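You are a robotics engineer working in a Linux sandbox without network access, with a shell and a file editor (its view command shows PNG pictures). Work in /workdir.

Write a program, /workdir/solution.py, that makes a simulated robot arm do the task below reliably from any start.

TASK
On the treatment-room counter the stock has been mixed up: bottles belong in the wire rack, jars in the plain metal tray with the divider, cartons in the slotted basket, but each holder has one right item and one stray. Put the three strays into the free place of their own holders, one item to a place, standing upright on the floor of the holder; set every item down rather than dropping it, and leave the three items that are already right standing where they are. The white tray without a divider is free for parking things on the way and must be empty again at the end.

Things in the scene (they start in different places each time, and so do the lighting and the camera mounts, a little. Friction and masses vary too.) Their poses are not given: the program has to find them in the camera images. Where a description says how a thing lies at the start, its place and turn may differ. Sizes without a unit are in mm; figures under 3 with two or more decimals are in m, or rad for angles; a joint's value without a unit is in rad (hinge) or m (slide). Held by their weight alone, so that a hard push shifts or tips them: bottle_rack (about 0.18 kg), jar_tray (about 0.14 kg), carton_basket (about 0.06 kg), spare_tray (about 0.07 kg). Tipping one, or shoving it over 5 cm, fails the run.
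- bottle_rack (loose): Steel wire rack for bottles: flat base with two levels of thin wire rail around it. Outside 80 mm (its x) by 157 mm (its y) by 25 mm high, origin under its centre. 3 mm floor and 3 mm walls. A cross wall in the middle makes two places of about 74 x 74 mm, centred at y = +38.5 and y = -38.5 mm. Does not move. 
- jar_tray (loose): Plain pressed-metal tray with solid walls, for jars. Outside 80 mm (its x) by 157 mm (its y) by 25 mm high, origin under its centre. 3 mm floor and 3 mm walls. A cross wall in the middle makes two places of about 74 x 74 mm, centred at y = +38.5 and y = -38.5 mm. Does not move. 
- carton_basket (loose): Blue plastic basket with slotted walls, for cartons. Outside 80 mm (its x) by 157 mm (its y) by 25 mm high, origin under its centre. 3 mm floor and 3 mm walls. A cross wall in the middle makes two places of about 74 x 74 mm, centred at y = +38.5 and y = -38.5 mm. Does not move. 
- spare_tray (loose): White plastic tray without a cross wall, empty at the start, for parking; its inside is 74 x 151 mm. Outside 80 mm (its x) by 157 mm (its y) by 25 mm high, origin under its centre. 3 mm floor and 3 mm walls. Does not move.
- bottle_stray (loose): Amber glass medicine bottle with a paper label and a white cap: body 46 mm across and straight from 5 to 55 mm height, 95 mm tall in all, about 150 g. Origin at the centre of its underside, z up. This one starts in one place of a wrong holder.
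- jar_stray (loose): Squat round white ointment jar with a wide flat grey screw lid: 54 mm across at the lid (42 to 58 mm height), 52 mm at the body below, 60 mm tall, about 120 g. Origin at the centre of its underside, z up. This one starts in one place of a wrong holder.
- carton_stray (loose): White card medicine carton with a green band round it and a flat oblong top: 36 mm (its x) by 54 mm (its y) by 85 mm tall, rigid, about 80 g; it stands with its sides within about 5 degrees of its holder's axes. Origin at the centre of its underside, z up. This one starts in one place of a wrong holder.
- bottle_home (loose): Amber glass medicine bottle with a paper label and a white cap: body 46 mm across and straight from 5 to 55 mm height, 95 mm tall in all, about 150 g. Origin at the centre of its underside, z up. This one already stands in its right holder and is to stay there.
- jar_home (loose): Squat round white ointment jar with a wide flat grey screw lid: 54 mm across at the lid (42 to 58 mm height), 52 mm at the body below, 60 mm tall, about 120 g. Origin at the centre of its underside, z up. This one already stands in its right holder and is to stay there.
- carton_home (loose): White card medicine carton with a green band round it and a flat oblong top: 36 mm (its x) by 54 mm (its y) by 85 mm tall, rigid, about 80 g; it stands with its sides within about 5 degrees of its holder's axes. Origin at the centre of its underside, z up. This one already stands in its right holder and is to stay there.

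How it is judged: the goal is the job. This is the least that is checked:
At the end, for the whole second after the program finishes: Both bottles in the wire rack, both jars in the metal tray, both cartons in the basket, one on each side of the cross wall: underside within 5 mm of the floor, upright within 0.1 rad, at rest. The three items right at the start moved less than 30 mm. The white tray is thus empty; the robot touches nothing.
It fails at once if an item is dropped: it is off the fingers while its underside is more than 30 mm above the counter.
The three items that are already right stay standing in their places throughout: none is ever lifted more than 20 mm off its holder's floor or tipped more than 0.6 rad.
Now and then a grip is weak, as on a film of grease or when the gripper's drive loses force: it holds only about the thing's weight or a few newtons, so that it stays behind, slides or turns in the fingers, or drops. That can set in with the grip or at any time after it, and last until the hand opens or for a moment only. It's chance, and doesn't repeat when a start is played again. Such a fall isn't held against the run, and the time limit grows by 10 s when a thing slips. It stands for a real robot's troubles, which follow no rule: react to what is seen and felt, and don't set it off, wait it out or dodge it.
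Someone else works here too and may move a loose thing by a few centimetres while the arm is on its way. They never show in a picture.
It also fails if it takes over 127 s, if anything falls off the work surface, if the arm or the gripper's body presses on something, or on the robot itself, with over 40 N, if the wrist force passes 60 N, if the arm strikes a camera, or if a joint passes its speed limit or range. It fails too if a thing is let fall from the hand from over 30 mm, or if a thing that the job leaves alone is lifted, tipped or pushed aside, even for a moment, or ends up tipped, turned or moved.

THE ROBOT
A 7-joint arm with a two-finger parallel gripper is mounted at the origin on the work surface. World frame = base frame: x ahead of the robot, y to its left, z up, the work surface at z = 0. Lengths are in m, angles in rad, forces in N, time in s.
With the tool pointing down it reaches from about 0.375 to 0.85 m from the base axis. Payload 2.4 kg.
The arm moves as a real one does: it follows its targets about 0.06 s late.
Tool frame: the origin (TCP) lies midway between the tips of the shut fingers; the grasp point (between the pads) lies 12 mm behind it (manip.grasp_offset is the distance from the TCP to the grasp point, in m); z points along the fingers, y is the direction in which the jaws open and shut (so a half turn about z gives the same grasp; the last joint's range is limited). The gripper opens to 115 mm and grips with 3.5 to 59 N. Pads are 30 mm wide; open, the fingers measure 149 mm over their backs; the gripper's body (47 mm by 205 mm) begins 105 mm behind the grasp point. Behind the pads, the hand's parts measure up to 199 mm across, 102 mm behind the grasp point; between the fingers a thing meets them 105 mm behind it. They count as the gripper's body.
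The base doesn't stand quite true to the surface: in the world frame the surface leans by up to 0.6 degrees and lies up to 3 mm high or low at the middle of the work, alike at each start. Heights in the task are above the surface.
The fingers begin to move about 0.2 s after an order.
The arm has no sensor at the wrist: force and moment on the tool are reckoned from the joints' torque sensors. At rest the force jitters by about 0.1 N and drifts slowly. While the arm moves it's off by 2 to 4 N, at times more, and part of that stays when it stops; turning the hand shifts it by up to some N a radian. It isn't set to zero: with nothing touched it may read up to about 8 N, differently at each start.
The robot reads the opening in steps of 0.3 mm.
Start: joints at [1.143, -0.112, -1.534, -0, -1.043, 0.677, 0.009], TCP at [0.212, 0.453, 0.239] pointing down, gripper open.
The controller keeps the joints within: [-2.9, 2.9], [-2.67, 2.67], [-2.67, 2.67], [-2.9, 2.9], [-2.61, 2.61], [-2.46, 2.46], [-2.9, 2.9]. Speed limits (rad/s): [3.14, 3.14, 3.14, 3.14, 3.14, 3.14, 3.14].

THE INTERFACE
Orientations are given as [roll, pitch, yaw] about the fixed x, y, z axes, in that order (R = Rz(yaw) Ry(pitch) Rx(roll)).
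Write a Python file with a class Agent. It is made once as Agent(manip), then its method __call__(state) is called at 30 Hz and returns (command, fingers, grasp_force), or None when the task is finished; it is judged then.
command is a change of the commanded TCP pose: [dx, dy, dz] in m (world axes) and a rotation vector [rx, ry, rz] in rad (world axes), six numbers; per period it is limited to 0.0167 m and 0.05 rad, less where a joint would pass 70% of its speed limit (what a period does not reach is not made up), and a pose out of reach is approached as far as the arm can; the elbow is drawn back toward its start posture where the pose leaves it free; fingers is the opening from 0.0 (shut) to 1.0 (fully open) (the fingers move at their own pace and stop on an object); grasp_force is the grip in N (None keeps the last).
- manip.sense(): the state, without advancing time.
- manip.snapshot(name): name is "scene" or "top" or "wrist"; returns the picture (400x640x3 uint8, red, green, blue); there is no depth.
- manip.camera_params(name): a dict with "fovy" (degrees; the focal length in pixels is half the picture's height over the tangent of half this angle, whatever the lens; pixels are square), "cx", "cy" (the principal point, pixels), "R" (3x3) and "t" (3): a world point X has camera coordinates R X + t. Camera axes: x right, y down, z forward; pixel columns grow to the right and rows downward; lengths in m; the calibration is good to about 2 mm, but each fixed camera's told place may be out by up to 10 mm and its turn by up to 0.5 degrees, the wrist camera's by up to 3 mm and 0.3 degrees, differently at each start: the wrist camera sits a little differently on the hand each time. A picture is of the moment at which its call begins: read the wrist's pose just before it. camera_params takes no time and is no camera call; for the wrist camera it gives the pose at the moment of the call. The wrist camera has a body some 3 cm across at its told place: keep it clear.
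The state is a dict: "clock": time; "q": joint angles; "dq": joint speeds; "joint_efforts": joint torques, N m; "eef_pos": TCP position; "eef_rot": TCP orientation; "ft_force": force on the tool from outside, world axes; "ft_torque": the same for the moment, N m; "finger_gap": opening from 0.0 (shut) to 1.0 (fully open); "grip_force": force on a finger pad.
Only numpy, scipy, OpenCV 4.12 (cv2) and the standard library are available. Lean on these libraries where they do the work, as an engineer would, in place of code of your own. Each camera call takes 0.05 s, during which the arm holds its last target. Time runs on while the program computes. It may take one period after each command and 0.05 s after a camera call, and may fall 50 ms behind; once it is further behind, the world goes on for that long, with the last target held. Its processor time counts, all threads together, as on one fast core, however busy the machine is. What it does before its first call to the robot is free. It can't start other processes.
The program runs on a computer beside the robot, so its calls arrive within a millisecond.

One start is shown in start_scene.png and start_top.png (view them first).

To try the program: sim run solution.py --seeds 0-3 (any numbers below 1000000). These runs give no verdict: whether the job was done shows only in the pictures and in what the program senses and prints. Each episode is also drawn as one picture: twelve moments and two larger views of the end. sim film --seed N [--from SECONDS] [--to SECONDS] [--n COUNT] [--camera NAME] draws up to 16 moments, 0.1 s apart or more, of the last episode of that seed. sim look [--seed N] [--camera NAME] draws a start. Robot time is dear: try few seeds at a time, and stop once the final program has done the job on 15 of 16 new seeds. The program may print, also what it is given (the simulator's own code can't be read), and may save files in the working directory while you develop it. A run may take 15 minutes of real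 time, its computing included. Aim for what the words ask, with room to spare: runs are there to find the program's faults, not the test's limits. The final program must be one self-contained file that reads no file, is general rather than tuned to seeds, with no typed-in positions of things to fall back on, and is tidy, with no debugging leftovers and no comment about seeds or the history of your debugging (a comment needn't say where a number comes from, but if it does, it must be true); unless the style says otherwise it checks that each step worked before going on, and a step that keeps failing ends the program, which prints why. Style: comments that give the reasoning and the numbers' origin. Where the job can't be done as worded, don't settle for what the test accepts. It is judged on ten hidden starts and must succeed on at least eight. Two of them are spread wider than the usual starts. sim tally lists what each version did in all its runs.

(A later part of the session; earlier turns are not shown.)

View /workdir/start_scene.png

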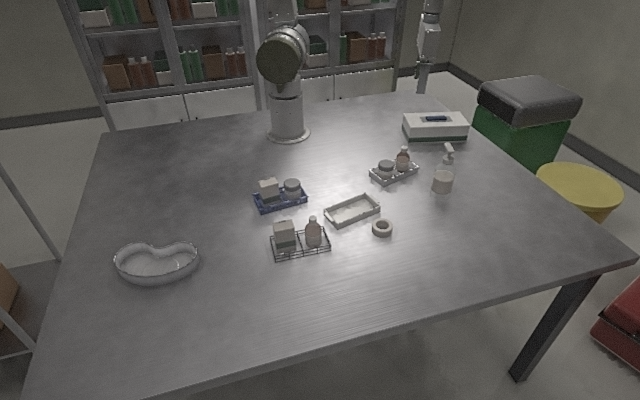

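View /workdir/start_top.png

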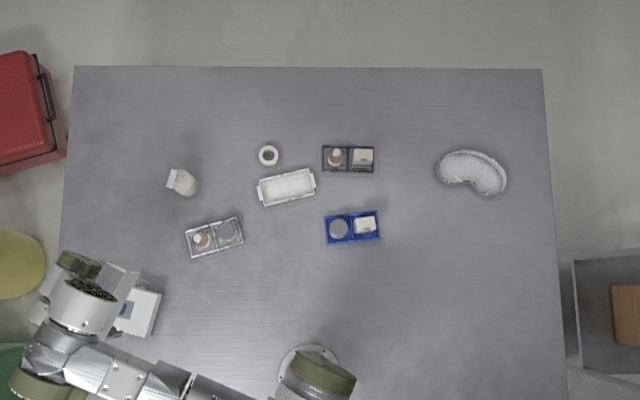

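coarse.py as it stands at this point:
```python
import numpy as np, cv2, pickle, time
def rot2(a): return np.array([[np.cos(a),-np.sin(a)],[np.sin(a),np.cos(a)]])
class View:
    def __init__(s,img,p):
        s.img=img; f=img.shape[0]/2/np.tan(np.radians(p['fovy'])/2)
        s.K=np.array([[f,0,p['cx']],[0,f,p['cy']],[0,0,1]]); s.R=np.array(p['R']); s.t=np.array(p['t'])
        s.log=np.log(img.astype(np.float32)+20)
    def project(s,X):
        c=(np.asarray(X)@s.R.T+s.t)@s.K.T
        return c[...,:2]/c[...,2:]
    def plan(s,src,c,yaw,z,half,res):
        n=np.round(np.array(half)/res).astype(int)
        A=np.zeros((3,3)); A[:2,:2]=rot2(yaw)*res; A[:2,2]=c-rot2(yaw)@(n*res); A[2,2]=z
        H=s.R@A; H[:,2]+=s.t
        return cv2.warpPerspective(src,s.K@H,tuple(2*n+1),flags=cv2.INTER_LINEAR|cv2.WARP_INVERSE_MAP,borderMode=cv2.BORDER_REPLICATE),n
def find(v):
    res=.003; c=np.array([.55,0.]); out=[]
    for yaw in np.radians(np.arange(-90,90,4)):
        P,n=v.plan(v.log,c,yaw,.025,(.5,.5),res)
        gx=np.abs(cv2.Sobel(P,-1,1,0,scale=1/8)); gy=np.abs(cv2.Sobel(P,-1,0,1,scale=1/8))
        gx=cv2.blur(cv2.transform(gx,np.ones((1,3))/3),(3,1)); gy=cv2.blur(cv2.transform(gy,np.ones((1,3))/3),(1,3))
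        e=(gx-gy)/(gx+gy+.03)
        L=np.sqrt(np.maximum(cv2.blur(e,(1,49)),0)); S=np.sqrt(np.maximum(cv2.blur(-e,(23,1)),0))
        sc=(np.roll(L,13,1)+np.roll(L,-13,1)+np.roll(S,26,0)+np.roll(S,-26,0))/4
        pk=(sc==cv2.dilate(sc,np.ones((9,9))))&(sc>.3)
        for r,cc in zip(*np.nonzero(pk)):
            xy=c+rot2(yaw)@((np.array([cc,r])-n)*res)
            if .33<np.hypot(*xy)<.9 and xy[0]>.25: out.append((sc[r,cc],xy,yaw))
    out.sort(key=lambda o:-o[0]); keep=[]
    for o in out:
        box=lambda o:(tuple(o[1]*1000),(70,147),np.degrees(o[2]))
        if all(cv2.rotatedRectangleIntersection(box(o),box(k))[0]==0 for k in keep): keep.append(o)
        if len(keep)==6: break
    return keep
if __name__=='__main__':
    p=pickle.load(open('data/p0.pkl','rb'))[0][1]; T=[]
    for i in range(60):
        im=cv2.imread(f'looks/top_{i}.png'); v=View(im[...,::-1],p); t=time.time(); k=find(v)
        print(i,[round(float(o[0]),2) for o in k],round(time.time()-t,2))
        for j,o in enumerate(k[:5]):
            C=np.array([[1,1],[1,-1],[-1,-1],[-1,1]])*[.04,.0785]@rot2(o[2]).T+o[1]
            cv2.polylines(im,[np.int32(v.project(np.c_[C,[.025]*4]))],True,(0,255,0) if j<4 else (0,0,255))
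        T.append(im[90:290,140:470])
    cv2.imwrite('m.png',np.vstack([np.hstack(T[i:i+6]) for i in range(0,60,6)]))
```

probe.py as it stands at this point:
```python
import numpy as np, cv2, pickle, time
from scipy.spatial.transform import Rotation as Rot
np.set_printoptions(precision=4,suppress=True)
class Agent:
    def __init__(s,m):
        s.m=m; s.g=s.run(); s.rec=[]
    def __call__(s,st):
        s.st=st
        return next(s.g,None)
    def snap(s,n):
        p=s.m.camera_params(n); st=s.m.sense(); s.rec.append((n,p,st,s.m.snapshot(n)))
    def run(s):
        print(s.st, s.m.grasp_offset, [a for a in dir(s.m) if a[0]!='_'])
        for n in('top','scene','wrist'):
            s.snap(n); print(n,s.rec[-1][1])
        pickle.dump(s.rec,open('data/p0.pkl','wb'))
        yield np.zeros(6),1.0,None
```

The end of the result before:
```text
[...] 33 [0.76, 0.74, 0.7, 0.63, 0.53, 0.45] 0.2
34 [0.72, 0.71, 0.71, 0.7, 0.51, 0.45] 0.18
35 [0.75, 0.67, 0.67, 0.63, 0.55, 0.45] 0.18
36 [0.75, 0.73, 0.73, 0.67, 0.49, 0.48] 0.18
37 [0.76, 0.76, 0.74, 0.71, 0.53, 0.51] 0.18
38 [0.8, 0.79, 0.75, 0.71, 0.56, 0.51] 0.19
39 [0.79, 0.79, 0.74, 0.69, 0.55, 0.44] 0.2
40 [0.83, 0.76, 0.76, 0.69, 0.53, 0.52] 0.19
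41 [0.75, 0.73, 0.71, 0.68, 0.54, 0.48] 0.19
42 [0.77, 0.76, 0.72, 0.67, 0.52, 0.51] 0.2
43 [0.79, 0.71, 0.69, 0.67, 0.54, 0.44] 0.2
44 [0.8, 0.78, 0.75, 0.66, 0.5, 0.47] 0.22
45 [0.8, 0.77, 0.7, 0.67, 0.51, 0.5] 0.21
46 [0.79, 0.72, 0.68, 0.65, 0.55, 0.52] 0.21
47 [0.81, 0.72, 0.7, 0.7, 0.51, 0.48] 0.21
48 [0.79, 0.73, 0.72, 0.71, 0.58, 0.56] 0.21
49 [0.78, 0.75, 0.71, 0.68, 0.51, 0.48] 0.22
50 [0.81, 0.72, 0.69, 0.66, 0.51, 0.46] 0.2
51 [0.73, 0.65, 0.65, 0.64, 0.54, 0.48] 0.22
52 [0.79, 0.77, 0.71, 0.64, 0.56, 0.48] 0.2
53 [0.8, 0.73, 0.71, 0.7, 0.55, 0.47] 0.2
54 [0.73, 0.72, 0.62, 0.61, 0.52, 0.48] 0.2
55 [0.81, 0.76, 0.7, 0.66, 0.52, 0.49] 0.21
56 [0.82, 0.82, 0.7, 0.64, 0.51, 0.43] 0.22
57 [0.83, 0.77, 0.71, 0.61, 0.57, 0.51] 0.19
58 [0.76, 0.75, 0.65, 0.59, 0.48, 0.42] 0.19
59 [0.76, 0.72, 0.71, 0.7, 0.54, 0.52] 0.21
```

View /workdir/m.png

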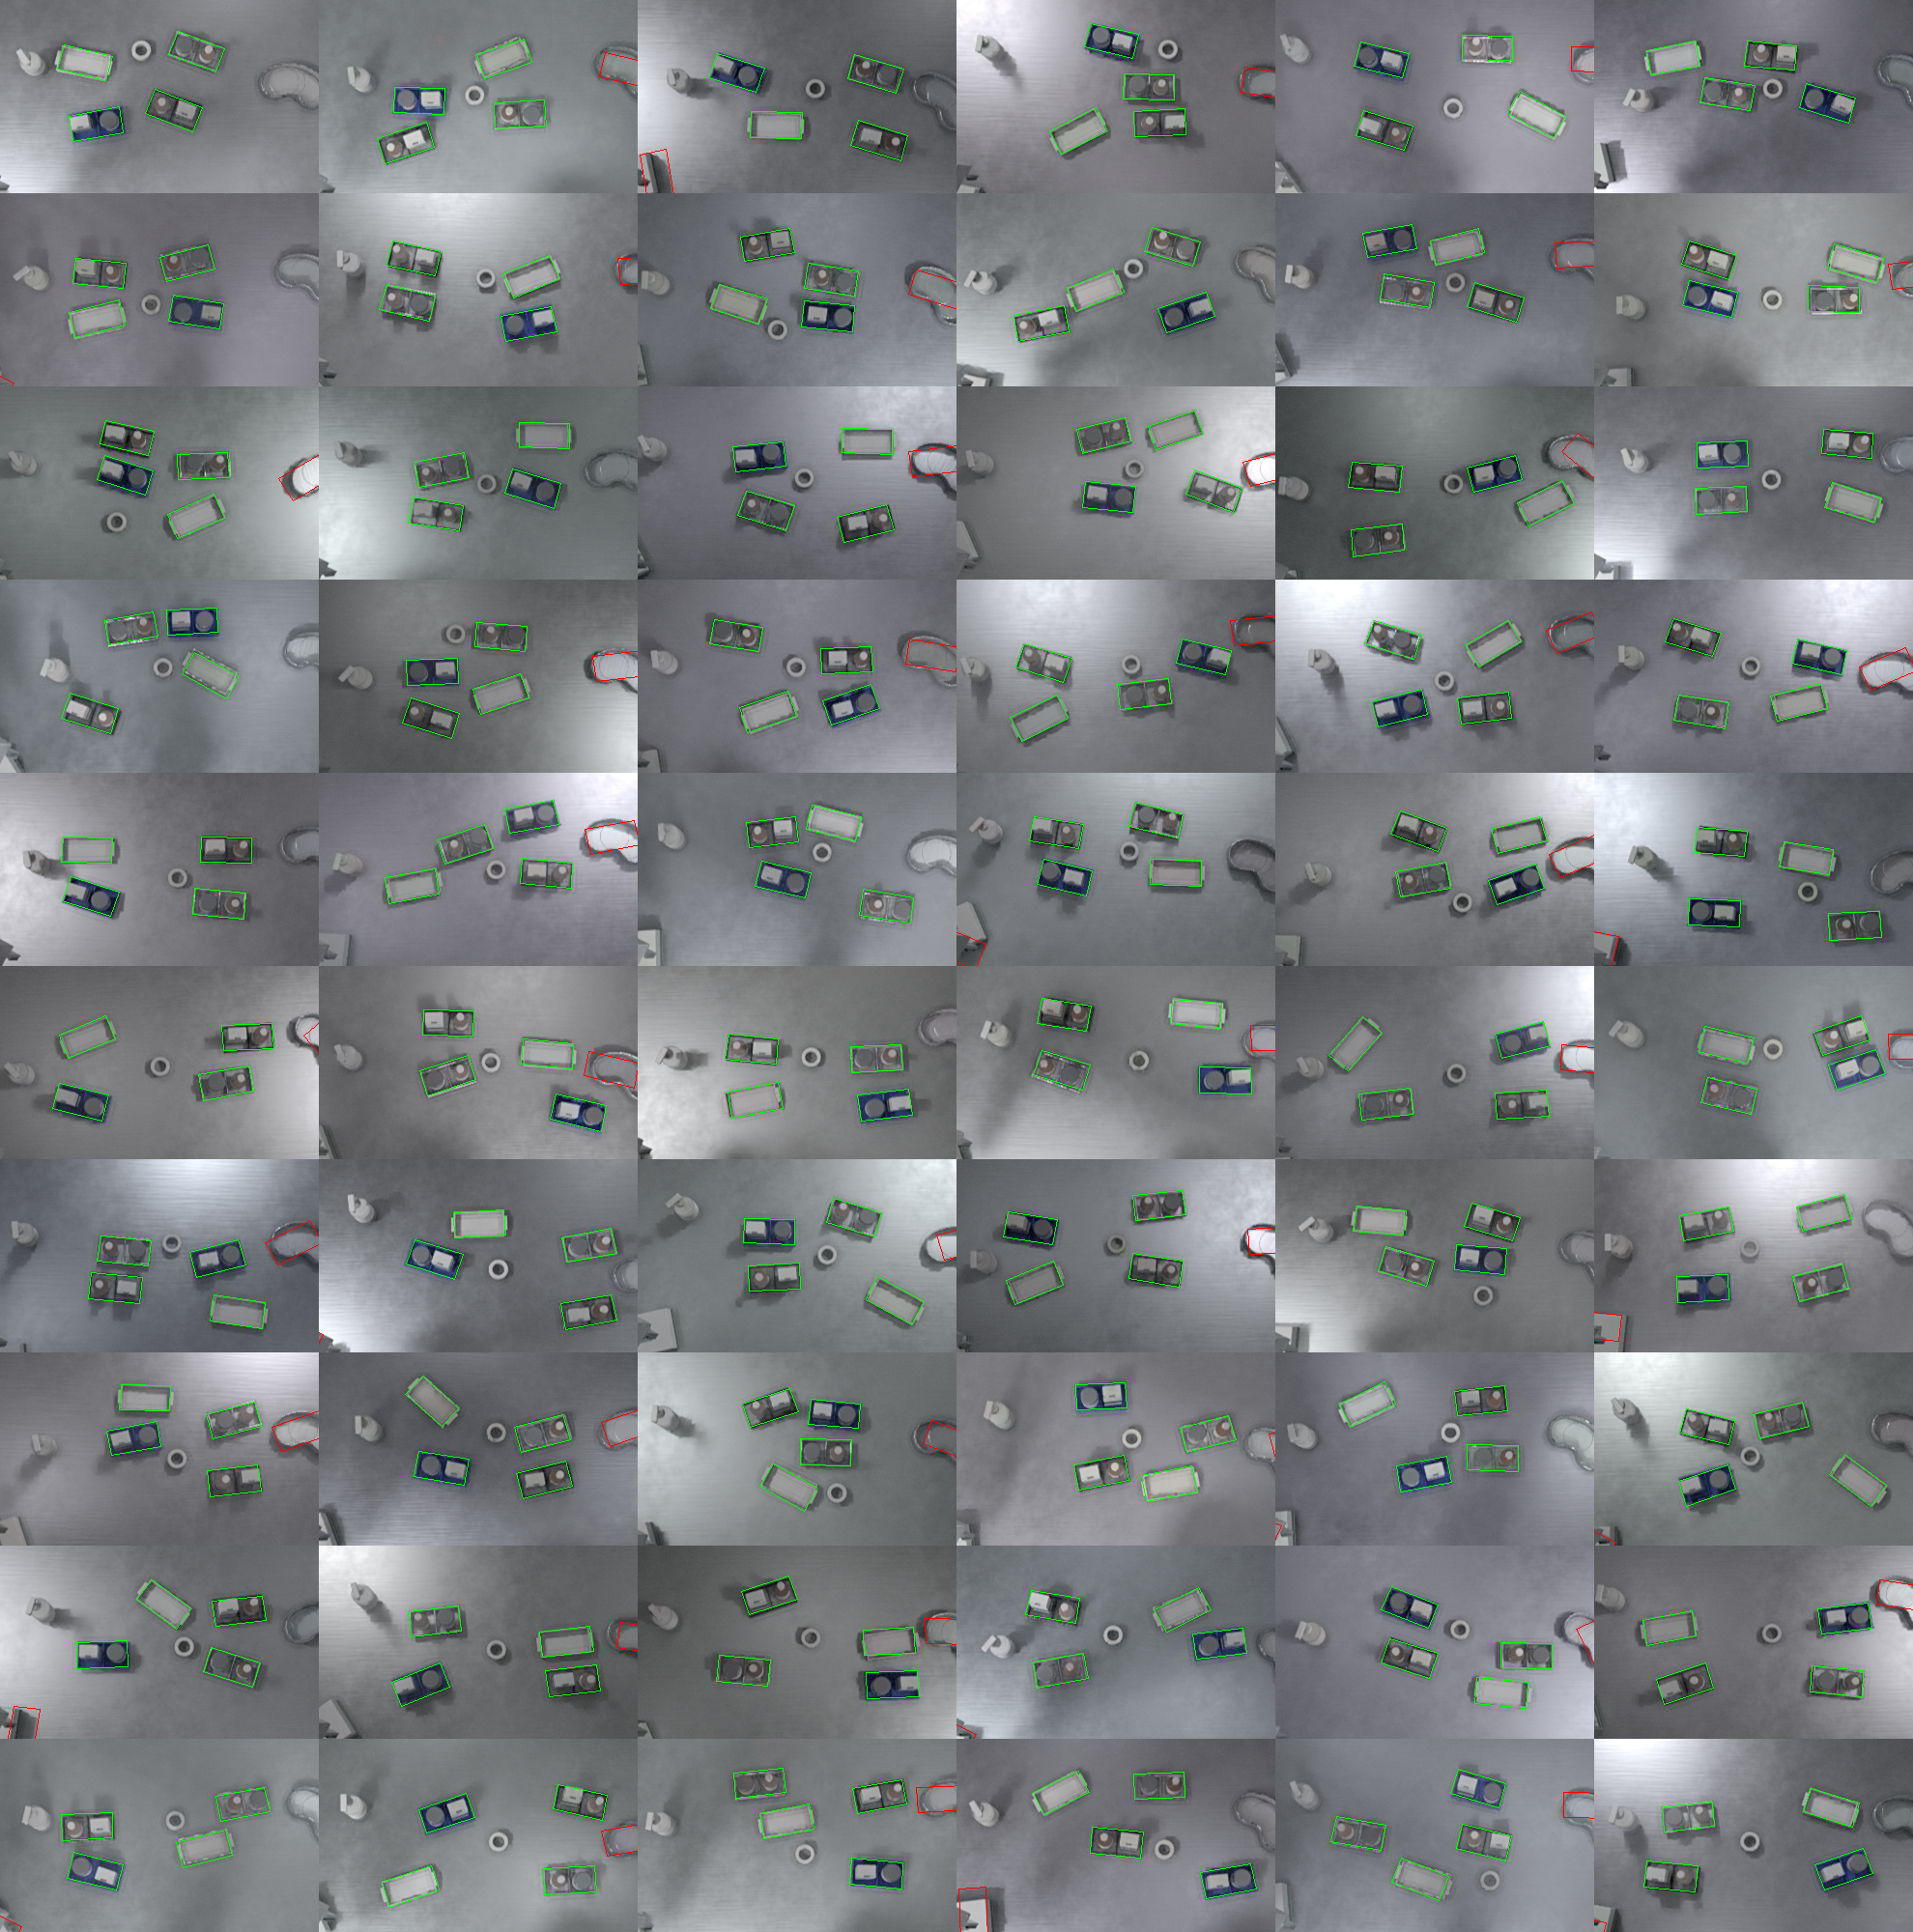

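```bash
cd /workdir; python3 - <<'E'
src=open('coarse.py').read().split("if __name__")[0]
src+='''
from scipy.spatial.transform import Rotation as Rot
np.set_printoptions(precision=4,suppress=True)
def down(y): return Rot.from_euler('xyz',[np.pi,0,y])
class Agent:
    def __init__(s,m):
        s.m=m; s.g=s.run(); s.rec=[]; s.log=[]
    def __call__(s,st):
        s.st=st
        return next(s.g,None)
    def snap(s,n,tag=None):
        p=s.m.camera_params(n); st=s.m.sense(); s.rec.append((n,p,st,s.m.snapshot(n),tag)); return View(s.rec[-1][3],p)
    def move(s,p,R,v=.3,hold=12):
        p0=s.p; R0=s.R; rv=(R*R0.inv()).as_rotvec()
        n=int(30*max(.4,1.6*np.linalg.norm(p-p0)/v,1.6*np.linalg.norm(rv)/1.2))
        for i in range(1,n+hold):
            u=min(i/n,1); u=(1-np.cos(np.pi*u))/2
            pn=p0+u*(p-p0); Rn=Rot.from_rotvec(u*rv)*R0
            pl,Rl=s.hist[-3]
            e=np.r_[pl-s.st['eef_pos'],(Rl*Rot.from_euler('xyz',s.st['eef_rot']).inv()).as_rotvec()]
            d=np.r_[pn-s.p,(Rn*s.R.inv()).as_rotvec()]+.12*e
            s.log.append(np.r_[s.st['clock'],s.p,s.st['eef_pos'],e,s.st['ft_force'],s.st['q']])
            s.p,s.R=pn,Rn; s.hist.append((pn,Rn))
            yield d,1.0,None
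        print(round(s.st['clock'],2),p,e,s.st['q'],s.st['ft_force'])
    def run(s):
        s.p=np.array(s.st['eef_pos']); s.R=Rot.from_euler('xyz',s.st['eef_rot']); s.hist=[(s.p,s.R)]*4
        k=find(s.snap('top'))[:4]; s.snap('scene')
        k.sort(key=lambda o:-o[1][1])
        yield from s.move(np.array([.42,.25,.25]),down(-1.57),hold=1)
        for o in k:
            yaw=o[2]-np.pi/2; xy=o[1]+.07*np.array([np.cos(yaw),np.sin(yaw)])
            if s.p[2]>.2: yield from s.move(np.r_[xy,.24],down(yaw),hold=1)
            yield from s.move(np.r_[xy,.15],down(yaw))
            s.snap('wrist',o)
        s.snap('top'); s.snap('scene')
        import glob
        pickle.dump((s.rec,np.array(s.log)),open('data/s%d.pkl'%len(glob.glob('data/s*.pkl')),'wb'))
'''
open('probe.py','w').write(src)
E
sim run probe.py --seeds 15; sim run probe.py --seeds 24;  python3 -c "
import pickle,numpy as np,cv2
T=[r[3][...,::-1] for i in (0,1) for r in pickle.load(open(f'data/s{i}.pkl','rb'))[0] if r[0]=='wrist']
T=[cv2.resize(t[:330,170:470],None,fx=1.65,fy=1.65,interpolation=cv2.INTER_CUBIC) for t in T]
cv2.imwrite('m.png',np.vstack([np.hstack(T[:4]),np.hstack(T[4:])]))"
```

View /workdir/m.png

```text
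seed 15: ran (11.47 s, 0.14 s of it while the program computed)
  peaks (forces smoothed over 0.04 s; joint_speed as a share of its limit): {'wrist_N': 3.46, 'joint_speed': 0.34}
  printed:
    1.77 [0.42 0.25 0.25] [0.0005 0.0003 0.0003 0.0015 0.0001 0.0036] [ 0.5503 -0.1443 -1.5393 -0.0015 -1.0634  0.6838 -1.016 ] [-1.2663 -0.5312  1.2771]
    3.64 [0.6951 0.0259 0.24  ] [ 0.0007 -0.0005 -0.0003  0.0002  0.0005  0.001 ] [ 0.0457  0.4319 -0.9745 -0.0007 -0.813   0.9204 -1.7679] [-3.5152 -0.0696  1.0296]
    4.47 [0.6951 0.0259 0.15  ] [-0.0011  0.0008  0.0006  0.001   0.0022  0.0005] [ 0.0431  0.4559 -1.1138 -0.0013 -0.7756  0.7917 -1.7715] [-4.1188 -0.3298  0.9538]
    6.06 [0.472  0.0042 0.15  ] [ 0.0007 -0.0002  0.0023 -0.0007 -0.0041  0.0003] [ 0.0179 -0.1609 -1.7522  0.0007 -1.0224  0.5323 -1.4478] [-2.2991  0.1164  0.761 ]
    8.18 [ 0.7204 -0.1975  0.15  ] [-0.0011 -0.0009 -0.0036  0.0003  0.0042 -0.001 ] [-0.2605  0.6077 -0.9212  0.0007 -0.7195  0.8874 -2.2165] [-3.0147 -0.1078  1.4495]
    10.03 [ 0.4772 -0.3212  0.15  ] [-0.0004 -0.0021  0.0018 -0.0035 -0.0012 -0.0015] [-0.5838  0.1239 -1.485   0.0022 -0.908   0.6273 -1.8416] [-1.3725  0.0365  0.1831]
seed 15 drawn, picture: /workdir/pics/film_2_15.png
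1 run
seed 24: ran (10.2 s, 0.17 s of it while the program computed)
  peaks (forces smoothed over 0.04 s; joint_speed as a share of its limit): {'wrist_N': 3.45, 'joint_speed': 0.34}
  printed:
    1.8 [0.42 0.25 0.25] [0.0005 0.0003 0.0003 0.0015 0.0001 0.0037] [ 0.5503 -0.1443 -1.5393 -0.0015 -1.0634  0.6839 -1.016 ] [-0.9849 -2.4262  1.6647]
    2.7 [0.5903 0.2225 0.24  ] [ 0.0008  0.0001  0.0025  0.0001 -0.0026  0.0022] [ 0.3693  0.2445 -1.1889  0.0008 -0.8962  0.8144 -1.2337] [ 0.4816 -1.2235  0.2296]
    3.53 [0.5903 0.2225 0.15  ] [-0.0015  0.0005 -0.0002  0.0001  0.0037  0.0006] [ 0.367   0.2736 -1.3212 -0.0016 -0.8496  0.6919 -1.2381] [-0.32   -1.3422  0.8526]
    4.88 [0.4153 0.2067 0.15  ] [ 0.0008 -0.0015  0.0014 -0.0007 -0.0022 -0.0021] [ 0.4733 -0.1849 -1.7707  0.0017 -1.0351  0.523  -0.7855] [-1.4129 -1.8681  0.3865]
    7.43 [ 0.4261 -0.1948  0.15  ] [-0.0013  0.0008 -0.0011  0.0016  0.0012 -0.0003] [-0.419  -0.1732 -1.7562 -0.001  -1.0268  0.5301 -1.955 ] [ 0.0614 -1.8528  0.4096]
    8.75 [ 0.5994 -0.2124  0.15  ] [ 0.0004 -0.0024 -0.0012 -0.0016  0.     -0.0017] [-0.3313  0.2855 -1.3068  0.0015 -0.8475  0.7011 -1.9387] [ 0.2268 -1.6995  0.6592]
seed 24 drawn, picture: /workdir/pics/film_3_24.png
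1 run
```

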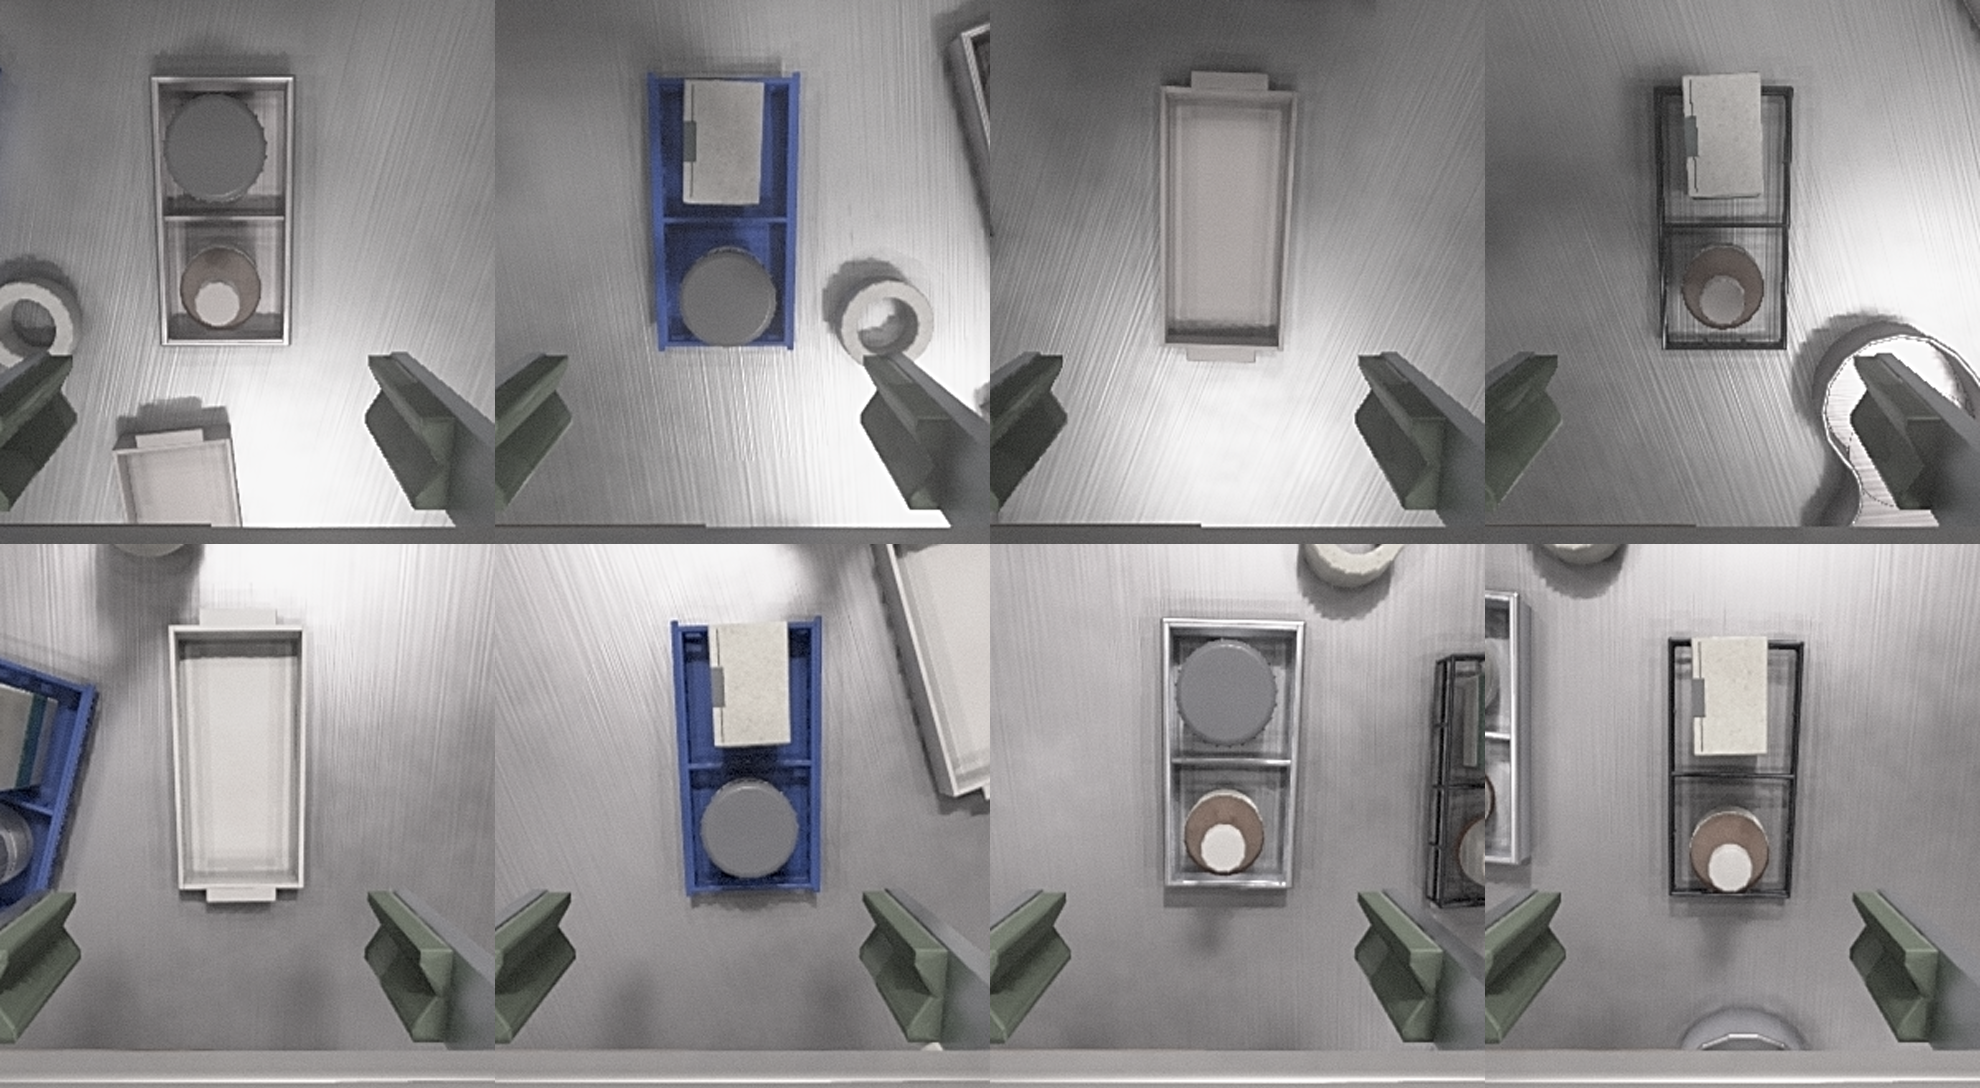

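```bash
cd /workdir; cat > fit.py <<'E'
from coarse import *
np.set_printoptions(precision=4,suppress=True)
RES=.001
def seg(a,b):
    a,b=np.array(a,float),np.array(b,float); n=int(np.linalg.norm(b-a)/RES)
    p=a+(b-a)*((np.arange(n)+.5)/n)[:,None]
    return np.c_[p,np.full(n,np.arctan2(*(b-a)[::-1])+np.pi/2)]
def rect(w,l):
    c=np.array([[1,1],[-1,1],[-1,-1],[1,-1],[1,1]])*[w/2,l/2]
    return np.vstack([seg(a,b) for a,b in zip(c,c[1:])])
def circ(d):
    a=np.linspace(0,2*np.pi,int(np.pi*d/RES),endpoint=False)
    return np.c_[d/2*np.cos(a),d/2*np.sin(a),a]
def field(v,c,yaw,z,half):
    P,n=v.plan(v.log,c,yaw,z,half,RES)
    gx=cv2.Sobel(P,-1,1,0,scale=1/8); gy=cv2.Sobel(P,-1,0,1,scale=1/8)
    one=np.ones((1,3))/3
    xx,yy,xy=[cv2.transform(a,one) for a in (gx*gx,gy*gy,gx*gy)]
    d=xx+yy+.04**2
    return cv2.merge([(xx-yy)/d,2*xy/d])
def match(v,model,c,yaw,reach,turns=(0,)):
    ext=np.max([np.abs(o[:,:2]@rot2(t).T).max(0) for _,o in model for t in turns],0)
    m=np.ceil(ext/RES).astype(int)+1; r=int(round(reach/RES))
    F=[field(v,c,yaw,z,(m+r)*RES) for z,_ in model]; best=(-1,)
    for t in turns:
        S=0
        for f,(z,o) in zip(F,model):
            T=np.zeros((2*m[1]+1,2*m[0]+1,2),np.float32)
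            ij=np.round(o[:,:2]@rot2(t).T/RES).astype(int)+m
            np.add.at(T,(ij[:,1],ij[:,0]),np.c_[np.cos(2*(o[:,2]+t)),np.sin(2*(o[:,2]+t))]/len(o))
            S=S+cv2.matchTemplate(f,T,cv2.TM_CCORR)/len(model)
        _,s,_,loc=cv2.minMaxLoc(S)
        if s>best[0]: best=(s,c+rot2(yaw)@(np.array(loc)-r)*RES,yaw+t)
    return best
RIM=[(.025,np.vstack([rect(.08,.157),rect(.074,.151)]))]
M={'jar':[(.061,circ(.054))],'bottle':[(.098,circ(.022)),(.058,circ(.046))],'carton':[(.088,rect(.036,.054))]}
def draw(im,v,model,xy,yaw,k,col=(0,255,0)):
    for z,o in model:
        for p in v.project(np.c_[o[::4,:2]@rot2(yaw).T+xy,np.full(len(o[::4]),z)]): cv2.circle(im,tuple(np.int32((p+.5)*k)),1,col,-1)
if __name__=='__main__':
  T=[]
  for i in (0,1):
    rec,log=pickle.load(open(f'data/s{i}.pkl','rb'))
    for n,p,st,im,o in rec:
        if n!='wrist': continue
        v=View(im,p); t=time.time(); h=match(v,RIM,o[1],o[2],.045,np.radians(np.arange(-12,12.1,1.5))); print('rim',h,h[1]-o[1],time.time()-t)
        D=cv2.resize(im[...,::-1],None,fx=3,fy=3,interpolation=cv2.INTER_CUBIC); draw(D,v,RIM,h[1],h[2],3)
        for sd in (1,-1):
            c=h[1]+rot2(h[2])@[0,sd*.0385]
            r={k:match(v,m,c,h[2],.016,np.radians(np.arange(-8,9,2)) if k=='carton' else (0,)) for k,m in M.items()}
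            k=max(r,key=lambda k:r[k][0]); print('  ',{k:round(x[0],2) for k,x in r.items()},rot2(-h[2])@(r[k][1]-c))
            draw(D,v,M[k],*r[k][1:],3,(0,0,255))
            if k=='bottle': print([(d,round(match(v,[(.098,circ(d/1000))],r[k][1],0,.003)[0],2)) for d in range(18,30)],[(d,round(match(v,[(.058,circ(d/1000))],r[k][1],0,.003)[0],2)) for d in range(42,50)])
            if k=='jar': print([(d,round(match(v,[(.061,circ(d/1000))],r[k][1],0,.003)[0],2)) for d in range(50,59)])
        T.append(D[90:690,730:1180])
  cv2.imwrite('m.png',np.vstack([np.hstack(T[:4]),np.hstack(T[4:])]))
  cv2.imwrite('m2.png',np.vstack([cv2.resize(rec[j][3][...,::-1],None,fx=2,fy=2,interpolation=cv2.INTER_CUBIC) for j in (0,1)]))
  np.set_printoptions(linewidth=200); print(log[75:150:2][:,[0,3,6,7,8,9,10,11,12,13,14,15]])
E
python3 fit.py
```

View /workdir/m.png

View /workdir/m2.png

```text
rim (0.792575478553772, array([0.674 , 0.0855]), np.float64(0.24434609527920614)) [-0.0041 -0.0082] 0.07941675186157227
   {'jar': 0.66, 'bottle': 0.22, 'carton': 0.52} [-0.003 -0.004]
[(50, 0.55), (51, 0.62), (52, 0.61), (53, 0.62), (54, 0.67), (55, 0.58), (56, 0.51), (57, 0.49), (58, 0.5)]
   {'jar': 0.48, 'bottle': 0.76, 'carton': 0.61} [-0.001 -0.003]
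[(18, 0.48), (19, 0.53), (20, 0.82), (21, 0.9), (22, 0.9), (23, 0.87), (24, 0.71), (25, 0.65), (26, 0.54), (27, 0.52), (28, 0.52), (29, 0.5)] [(42, 0.69), (43, 0.65), (44, 0.67), (45, 0.71), (46, 0.66), (47, 0.69), (48, 0.6), (49, 0.55)]
rim (0.4902477562427521, array([0.4755, 0.0661]), np.float64(-0.10471975511965978)) [-0.0038 -0.0076] 0.07429146766662598
   {'jar': 0.33, 'bottle': 0.26, 'carton': 0.91} [-0.001 -0.002]
   {'jar': 0.68, 'bottle': 0.25, 'carton': 0.45} [ 0.    -0.005]
[(50, 0.61), (51, 0.65), (52, 0.71), (53, 0.73), (54, 0.68), (55, 0.67), (56, 0.64), (57, 0.59), (58, 0.56)]
rim (0.6418983936309814, array([ 0.7009, -0.1439]), np.float64(0.35779249665883756)) [ 0.0067 -0.0113] 0.07302522659301758
   {'jar': 0.23, 'bottle': 0.18, 'carton': 0.36} [-0.011 -0.002]
   {'jar': 0.28, 'bottle': 0.21, 'carton': 0.4} [0.012 0.007]
rim (0.668701708316803, array([ 0.4954, -0.2651]), np.float64(-0.3141592653589793)) [-0.0034 -0.0105] 0.07253599166870117
   {'jar': 0.35, 'bottle': 0.24, 'carton': 0.81} [0.001 0.007]
   {'jar': 0.48, 'bottle': 0.7, 'carton': 0.61} [0.001 0.007]
[(18, 0.41), (19, 0.45), (20, 0.63), (21, 0.68), (22, 0.76), (23, 0.75), (24, 0.71), (25, 0.62), (26, 0.6), (27, 0.61), (28, 0.57), (29, 0.53)] [(42, 0.52), (43, 0.56), (44, 0.64), (45, 0.64), (46, 0.69), (47, 0.71), (48, 0.65), (49, 0.64)]
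rim (0.8043584823608398, array([0.5932, 0.2827]), np.float64(0.03490658503988659)) [ 0.0053 -0.0098] 0.07196187973022461
   {'jar': 0.28, 'bottle': 0.21, 'carton': 0.44} [ 0.011 -0.013]
   {'jar': 0.28, 'bottle': 0.19, 'carton': 0.38} [0.012 0.008]
rim (0.5965908765792847, array([0.4405, 0.2648]), np.float64(-0.2879793265790644)) [ 0.0035 -0.0085] 0.07327866554260254
   {'jar': 0.38, 'bottle': 0.22, 'carton': 0.82} [ 0.003 -0.001]
   {'jar': 0.88, 'bottle': 0.3, 'carton': 0.49} [0.001 0.004]
[(50, 0.66), (51, 0.73), (52, 0.82), (53, 0.85), (54, 0.88), (55, 0.85), (56, 0.75), (57, 0.63), (58, 0.6)]
rim (0.8260758519172668, array([ 0.4323, -0.132 ]), np.float64(-0.061086523819801536)) [ 0.0038 -0.0071] 0.07208466529846191
   {'jar': 0.65, 'bottle': 0.28, 'carton': 0.55} [-0.003 -0.004]
[(50, 0.71), (51, 0.71), (52, 0.65), (53, 0.59), (54, 0.63), (55, 0.62), (56, 0.55), (57, 0.51), (58, 0.55)]
   {'jar': 0.52, 'bottle': 0.83, 'carton': 0.59} [-0.003 -0.003]
[(18, 0.48), (19, 0.54), (20, 0.68), (21, 0.75), (22, 0.93), (23, 0.93), (24, 0.85), (25, 0.77), (26, 0.66), (27, 0.65), (28, 0.59), (29, 0.54)] [(42, 0.75), (43, 0.82), (44, 0.8), (45, 0.79), (46, 0.83), (47, 0.78), (48, 0.67), (49, 0.65)]
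rim (0.6976630091667175, array([ 0.6034, -0.1542]), np.float64(0.008726646259971646)) [ 0.0064 -0.0118] 0.06734967231750488
   {'jar': 0.34, 'bottle': 0.26, 'carton': 0.71} [-0.002  0.001]
   {'jar': 0.5, 'bottle': 0.73, 'carton': 0.5} [ 0.001 -0.004]
[(18, 0.49), (19, 0.53), (20, 0.67), (21, 0.76), (22, 0.92), (23, 0.92), (24, 0.83), (25, 0.73), (26, 0.6), (27, 0.57), (28, 0.53), (29, 0.49)] [(42, 0.69), (43, 0.73), (44, 0.71), (45, 0.73), (46, 0.66), (47, 0.66), (48, 0.65), (49, 0.59)]
[[ 2.7667  0.2355  0.2387  0.0016 -0.0002  0.0013 -0.0003 -0.0016  0.0013  0.1587 -1.0999  0.2616]
 [ 2.8333  0.2231  0.2394  0.0006 -0.0014 -0.0039 -0.0022  0.0029 -0.0007 -1.8513 -0.2043  3.2029]
 [ 2.9     0.205   0.2304 -0.0037 -0.0021 -0.0073 -0.0053  0.0143 -0.0004  0.2594 -0.7917  4.55  ]
 [ 2.9667  0.185   0.2101 -0.0018 -0.0011 -0.0051 -0.0033  0.0093 -0.0004 -0.3224 -2.8966  0.472 ]
 [ 3.0333  0.1669  0.1877  0.0012 -0.0007 -0.0027 -0.0008  0.0017 -0.0012 -0.9658 -0.6704  0.6083]
 [ 3.1     0.1545  0.1671  0.0025  0.0004 -0.0002  0.0014 -0.0035 -0.0005  0.5365 -0.5829 -2.9539]
 [ 3.1667  0.15    0.1526  0.0041  0.0007  0.0019  0.003  -0.0085 -0.0007 -1.2632 -1.144  -2.4383]
 [ 3.2333  0.15    0.1477  0.0039  0.0005  0.0023  0.003  -0.0088 -0.001  -2.2608 -1.1923 -2.9011]
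 [ 3.3     0.15    0.1507  0.0001 -0.     -0.0007  0.0004  0.0007 -0.0004 -0.902  -0.9983  0.6694]
 [ 3.3667  0.15    0.1515 -0.0023 -0.0002 -0.0015 -0.0007  0.0063 -0.0001 -0.0708 -0.7938  1.1793]
 [ 3.4333  0.15    0.1489  0.0001  0.0008  0.0011  0.0014 -0.0002  0.0004 -2.0902 -1.8319 -1.6204]
 [ 3.5     0.15    0.1502 -0.0015  0.0005 -0.0002  0.0001  0.0037  0.0006 -0.448  -0.8584 -0.3872]
 [ 3.6167  0.15    0.1499 -0.0012  0.0005  0.0001  0.0003  0.0028  0.0004 -0.6029 -1.2019 -0.5927]
 [ 3.6833  0.15    0.1495 -0.001   0.0009  0.0005  0.0009  0.0015  0.002  -0.5411 -0.8755 -0.3868]
 [ 3.75    0.15    0.1504 -0.0032  0.0014 -0.0004 -0.0005  0.0055  0.0062  0.9045 -0.3667  0.3321]
 [ 3.8167  0.15    0.1505 -0.0022  0.0033 -0.0005  0.0007  0.0032  0.0091  0.3243 -1.4423  0.0617]
 [ 3.8833  0.15    0.1506 -0.0008  0.0031 -0.0006  0.001   0.0016  0.0086  0.7642 -1.2818  0.5146]
 [ 3.95    0.15    0.1512 -0.0003  0.0023 -0.0012  0.0007  0.002   0.0069  1.3295 -0.6376 -0.1755]
 [ 4.0167  0.15    0.1517 -0.0002  0.0017 -0.0017  0.0005  0.0026  0.0051  1.2148 -0.7663 -0.5533]
 [ 4.0833  0.15    0.152  -0.      0.0011 -0.002   0.0003  0.0028  0.0032  0.0488 -2.1361 -0.5699]
 [ 4.15    0.15    0.1522  0.      0.0008 -0.0022  0.0002  0.0028  0.0015 -1.8694 -2.0239 -0.1452]
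 [ 4.2167  0.15    0.1521  0.      0.0003 -0.0021 -0.0005  0.0025 -0.     -1.8483 -3.3191  0.1082]
 [ 4.2833  0.15    0.152  -0.0001 -0.0002 -0.002  -0.001   0.0023 -0.0015 -1.6746 -1.0979  1.9978]
 [ 4.35    0.15    0.1519 -0.0004 -0.0004 -0.0019 -0.0014  0.0023 -0.0029 -1.338  -1.7871  1.4971]
 [ 4.4167  0.15    0.1517 -0.0007 -0.0005 -0.0017 -0.0016  0.0022 -0.004  -3.0167 -1.2664  1.0477]
 [ 4.4833  0.15    0.1515 -0.0011 -0.0006 -0.0015 -0.0016  0.002  -0.0048 -2.549  -1.907   0.2057]
 [ 4.55    0.15    0.151  -0.0013 -0.0009 -0.001  -0.0018  0.0015 -0.0053 -1.9612 -2.2226  0.4902]
 [ 4.6167  0.15    0.1496 -0.0011 -0.0014  0.0004 -0.0021  0.0008 -0.0035 -0.524  -1.9203 -0.2319]
 [ 4.6833  0.15    0.1489  0.     -0.0012  0.0011 -0.0012 -0.0012 -0.0023 -2.0519 -2.3211 -0.0855]
 [ 4.75    0.15    0.1491 -0.0001 -0.0017  0.0009 -0.0017 -0.0004 -0.0021 -1.1536 -1.716   0.4259]
 [ 4.8167  0.15    0.1488  0.0005 -0.0015  0.0012 -0.0011 -0.0016 -0.0021 -1.3601 -2.1147  0.3513]
 [ 4.8833  0.15    0.1484  0.0011 -0.0014  0.0016 -0.0005 -0.0028 -0.0021 -1.4129 -1.8681  0.3865]
 [ 5.      0.15    0.1482  0.0015 -0.0012  0.0018 -0.0001 -0.0035 -0.0022 -1.174  -1.7279  1.0234]
 [ 5.0667  0.15    0.1477  0.002  -0.0019  0.0023  0.0004 -0.0045 -0.0041 -1.0087 -1.1014  1.2312]
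 [ 5.1333  0.15    0.1464  0.0033 -0.0023  0.0036  0.0015 -0.008  -0.0068 -0.9992  0.6174  0.5641]
 [ 5.2     0.15    0.146   0.0042 -0.0007  0.004   0.0033 -0.0111 -0.0058 -1.9528  0.4452 -0.6256]
 [ 5.2667  0.15    0.1475  0.003  -0.0002  0.0025  0.0015 -0.0078 -0.0042 -1.1916  0.2613 -0.4882]
 [ 5.3333  0.15    0.1494  0.0009  0.      0.0006 -0.0007 -0.0026 -0.0021 -0.2853 -0.8199  0.5679]]
```

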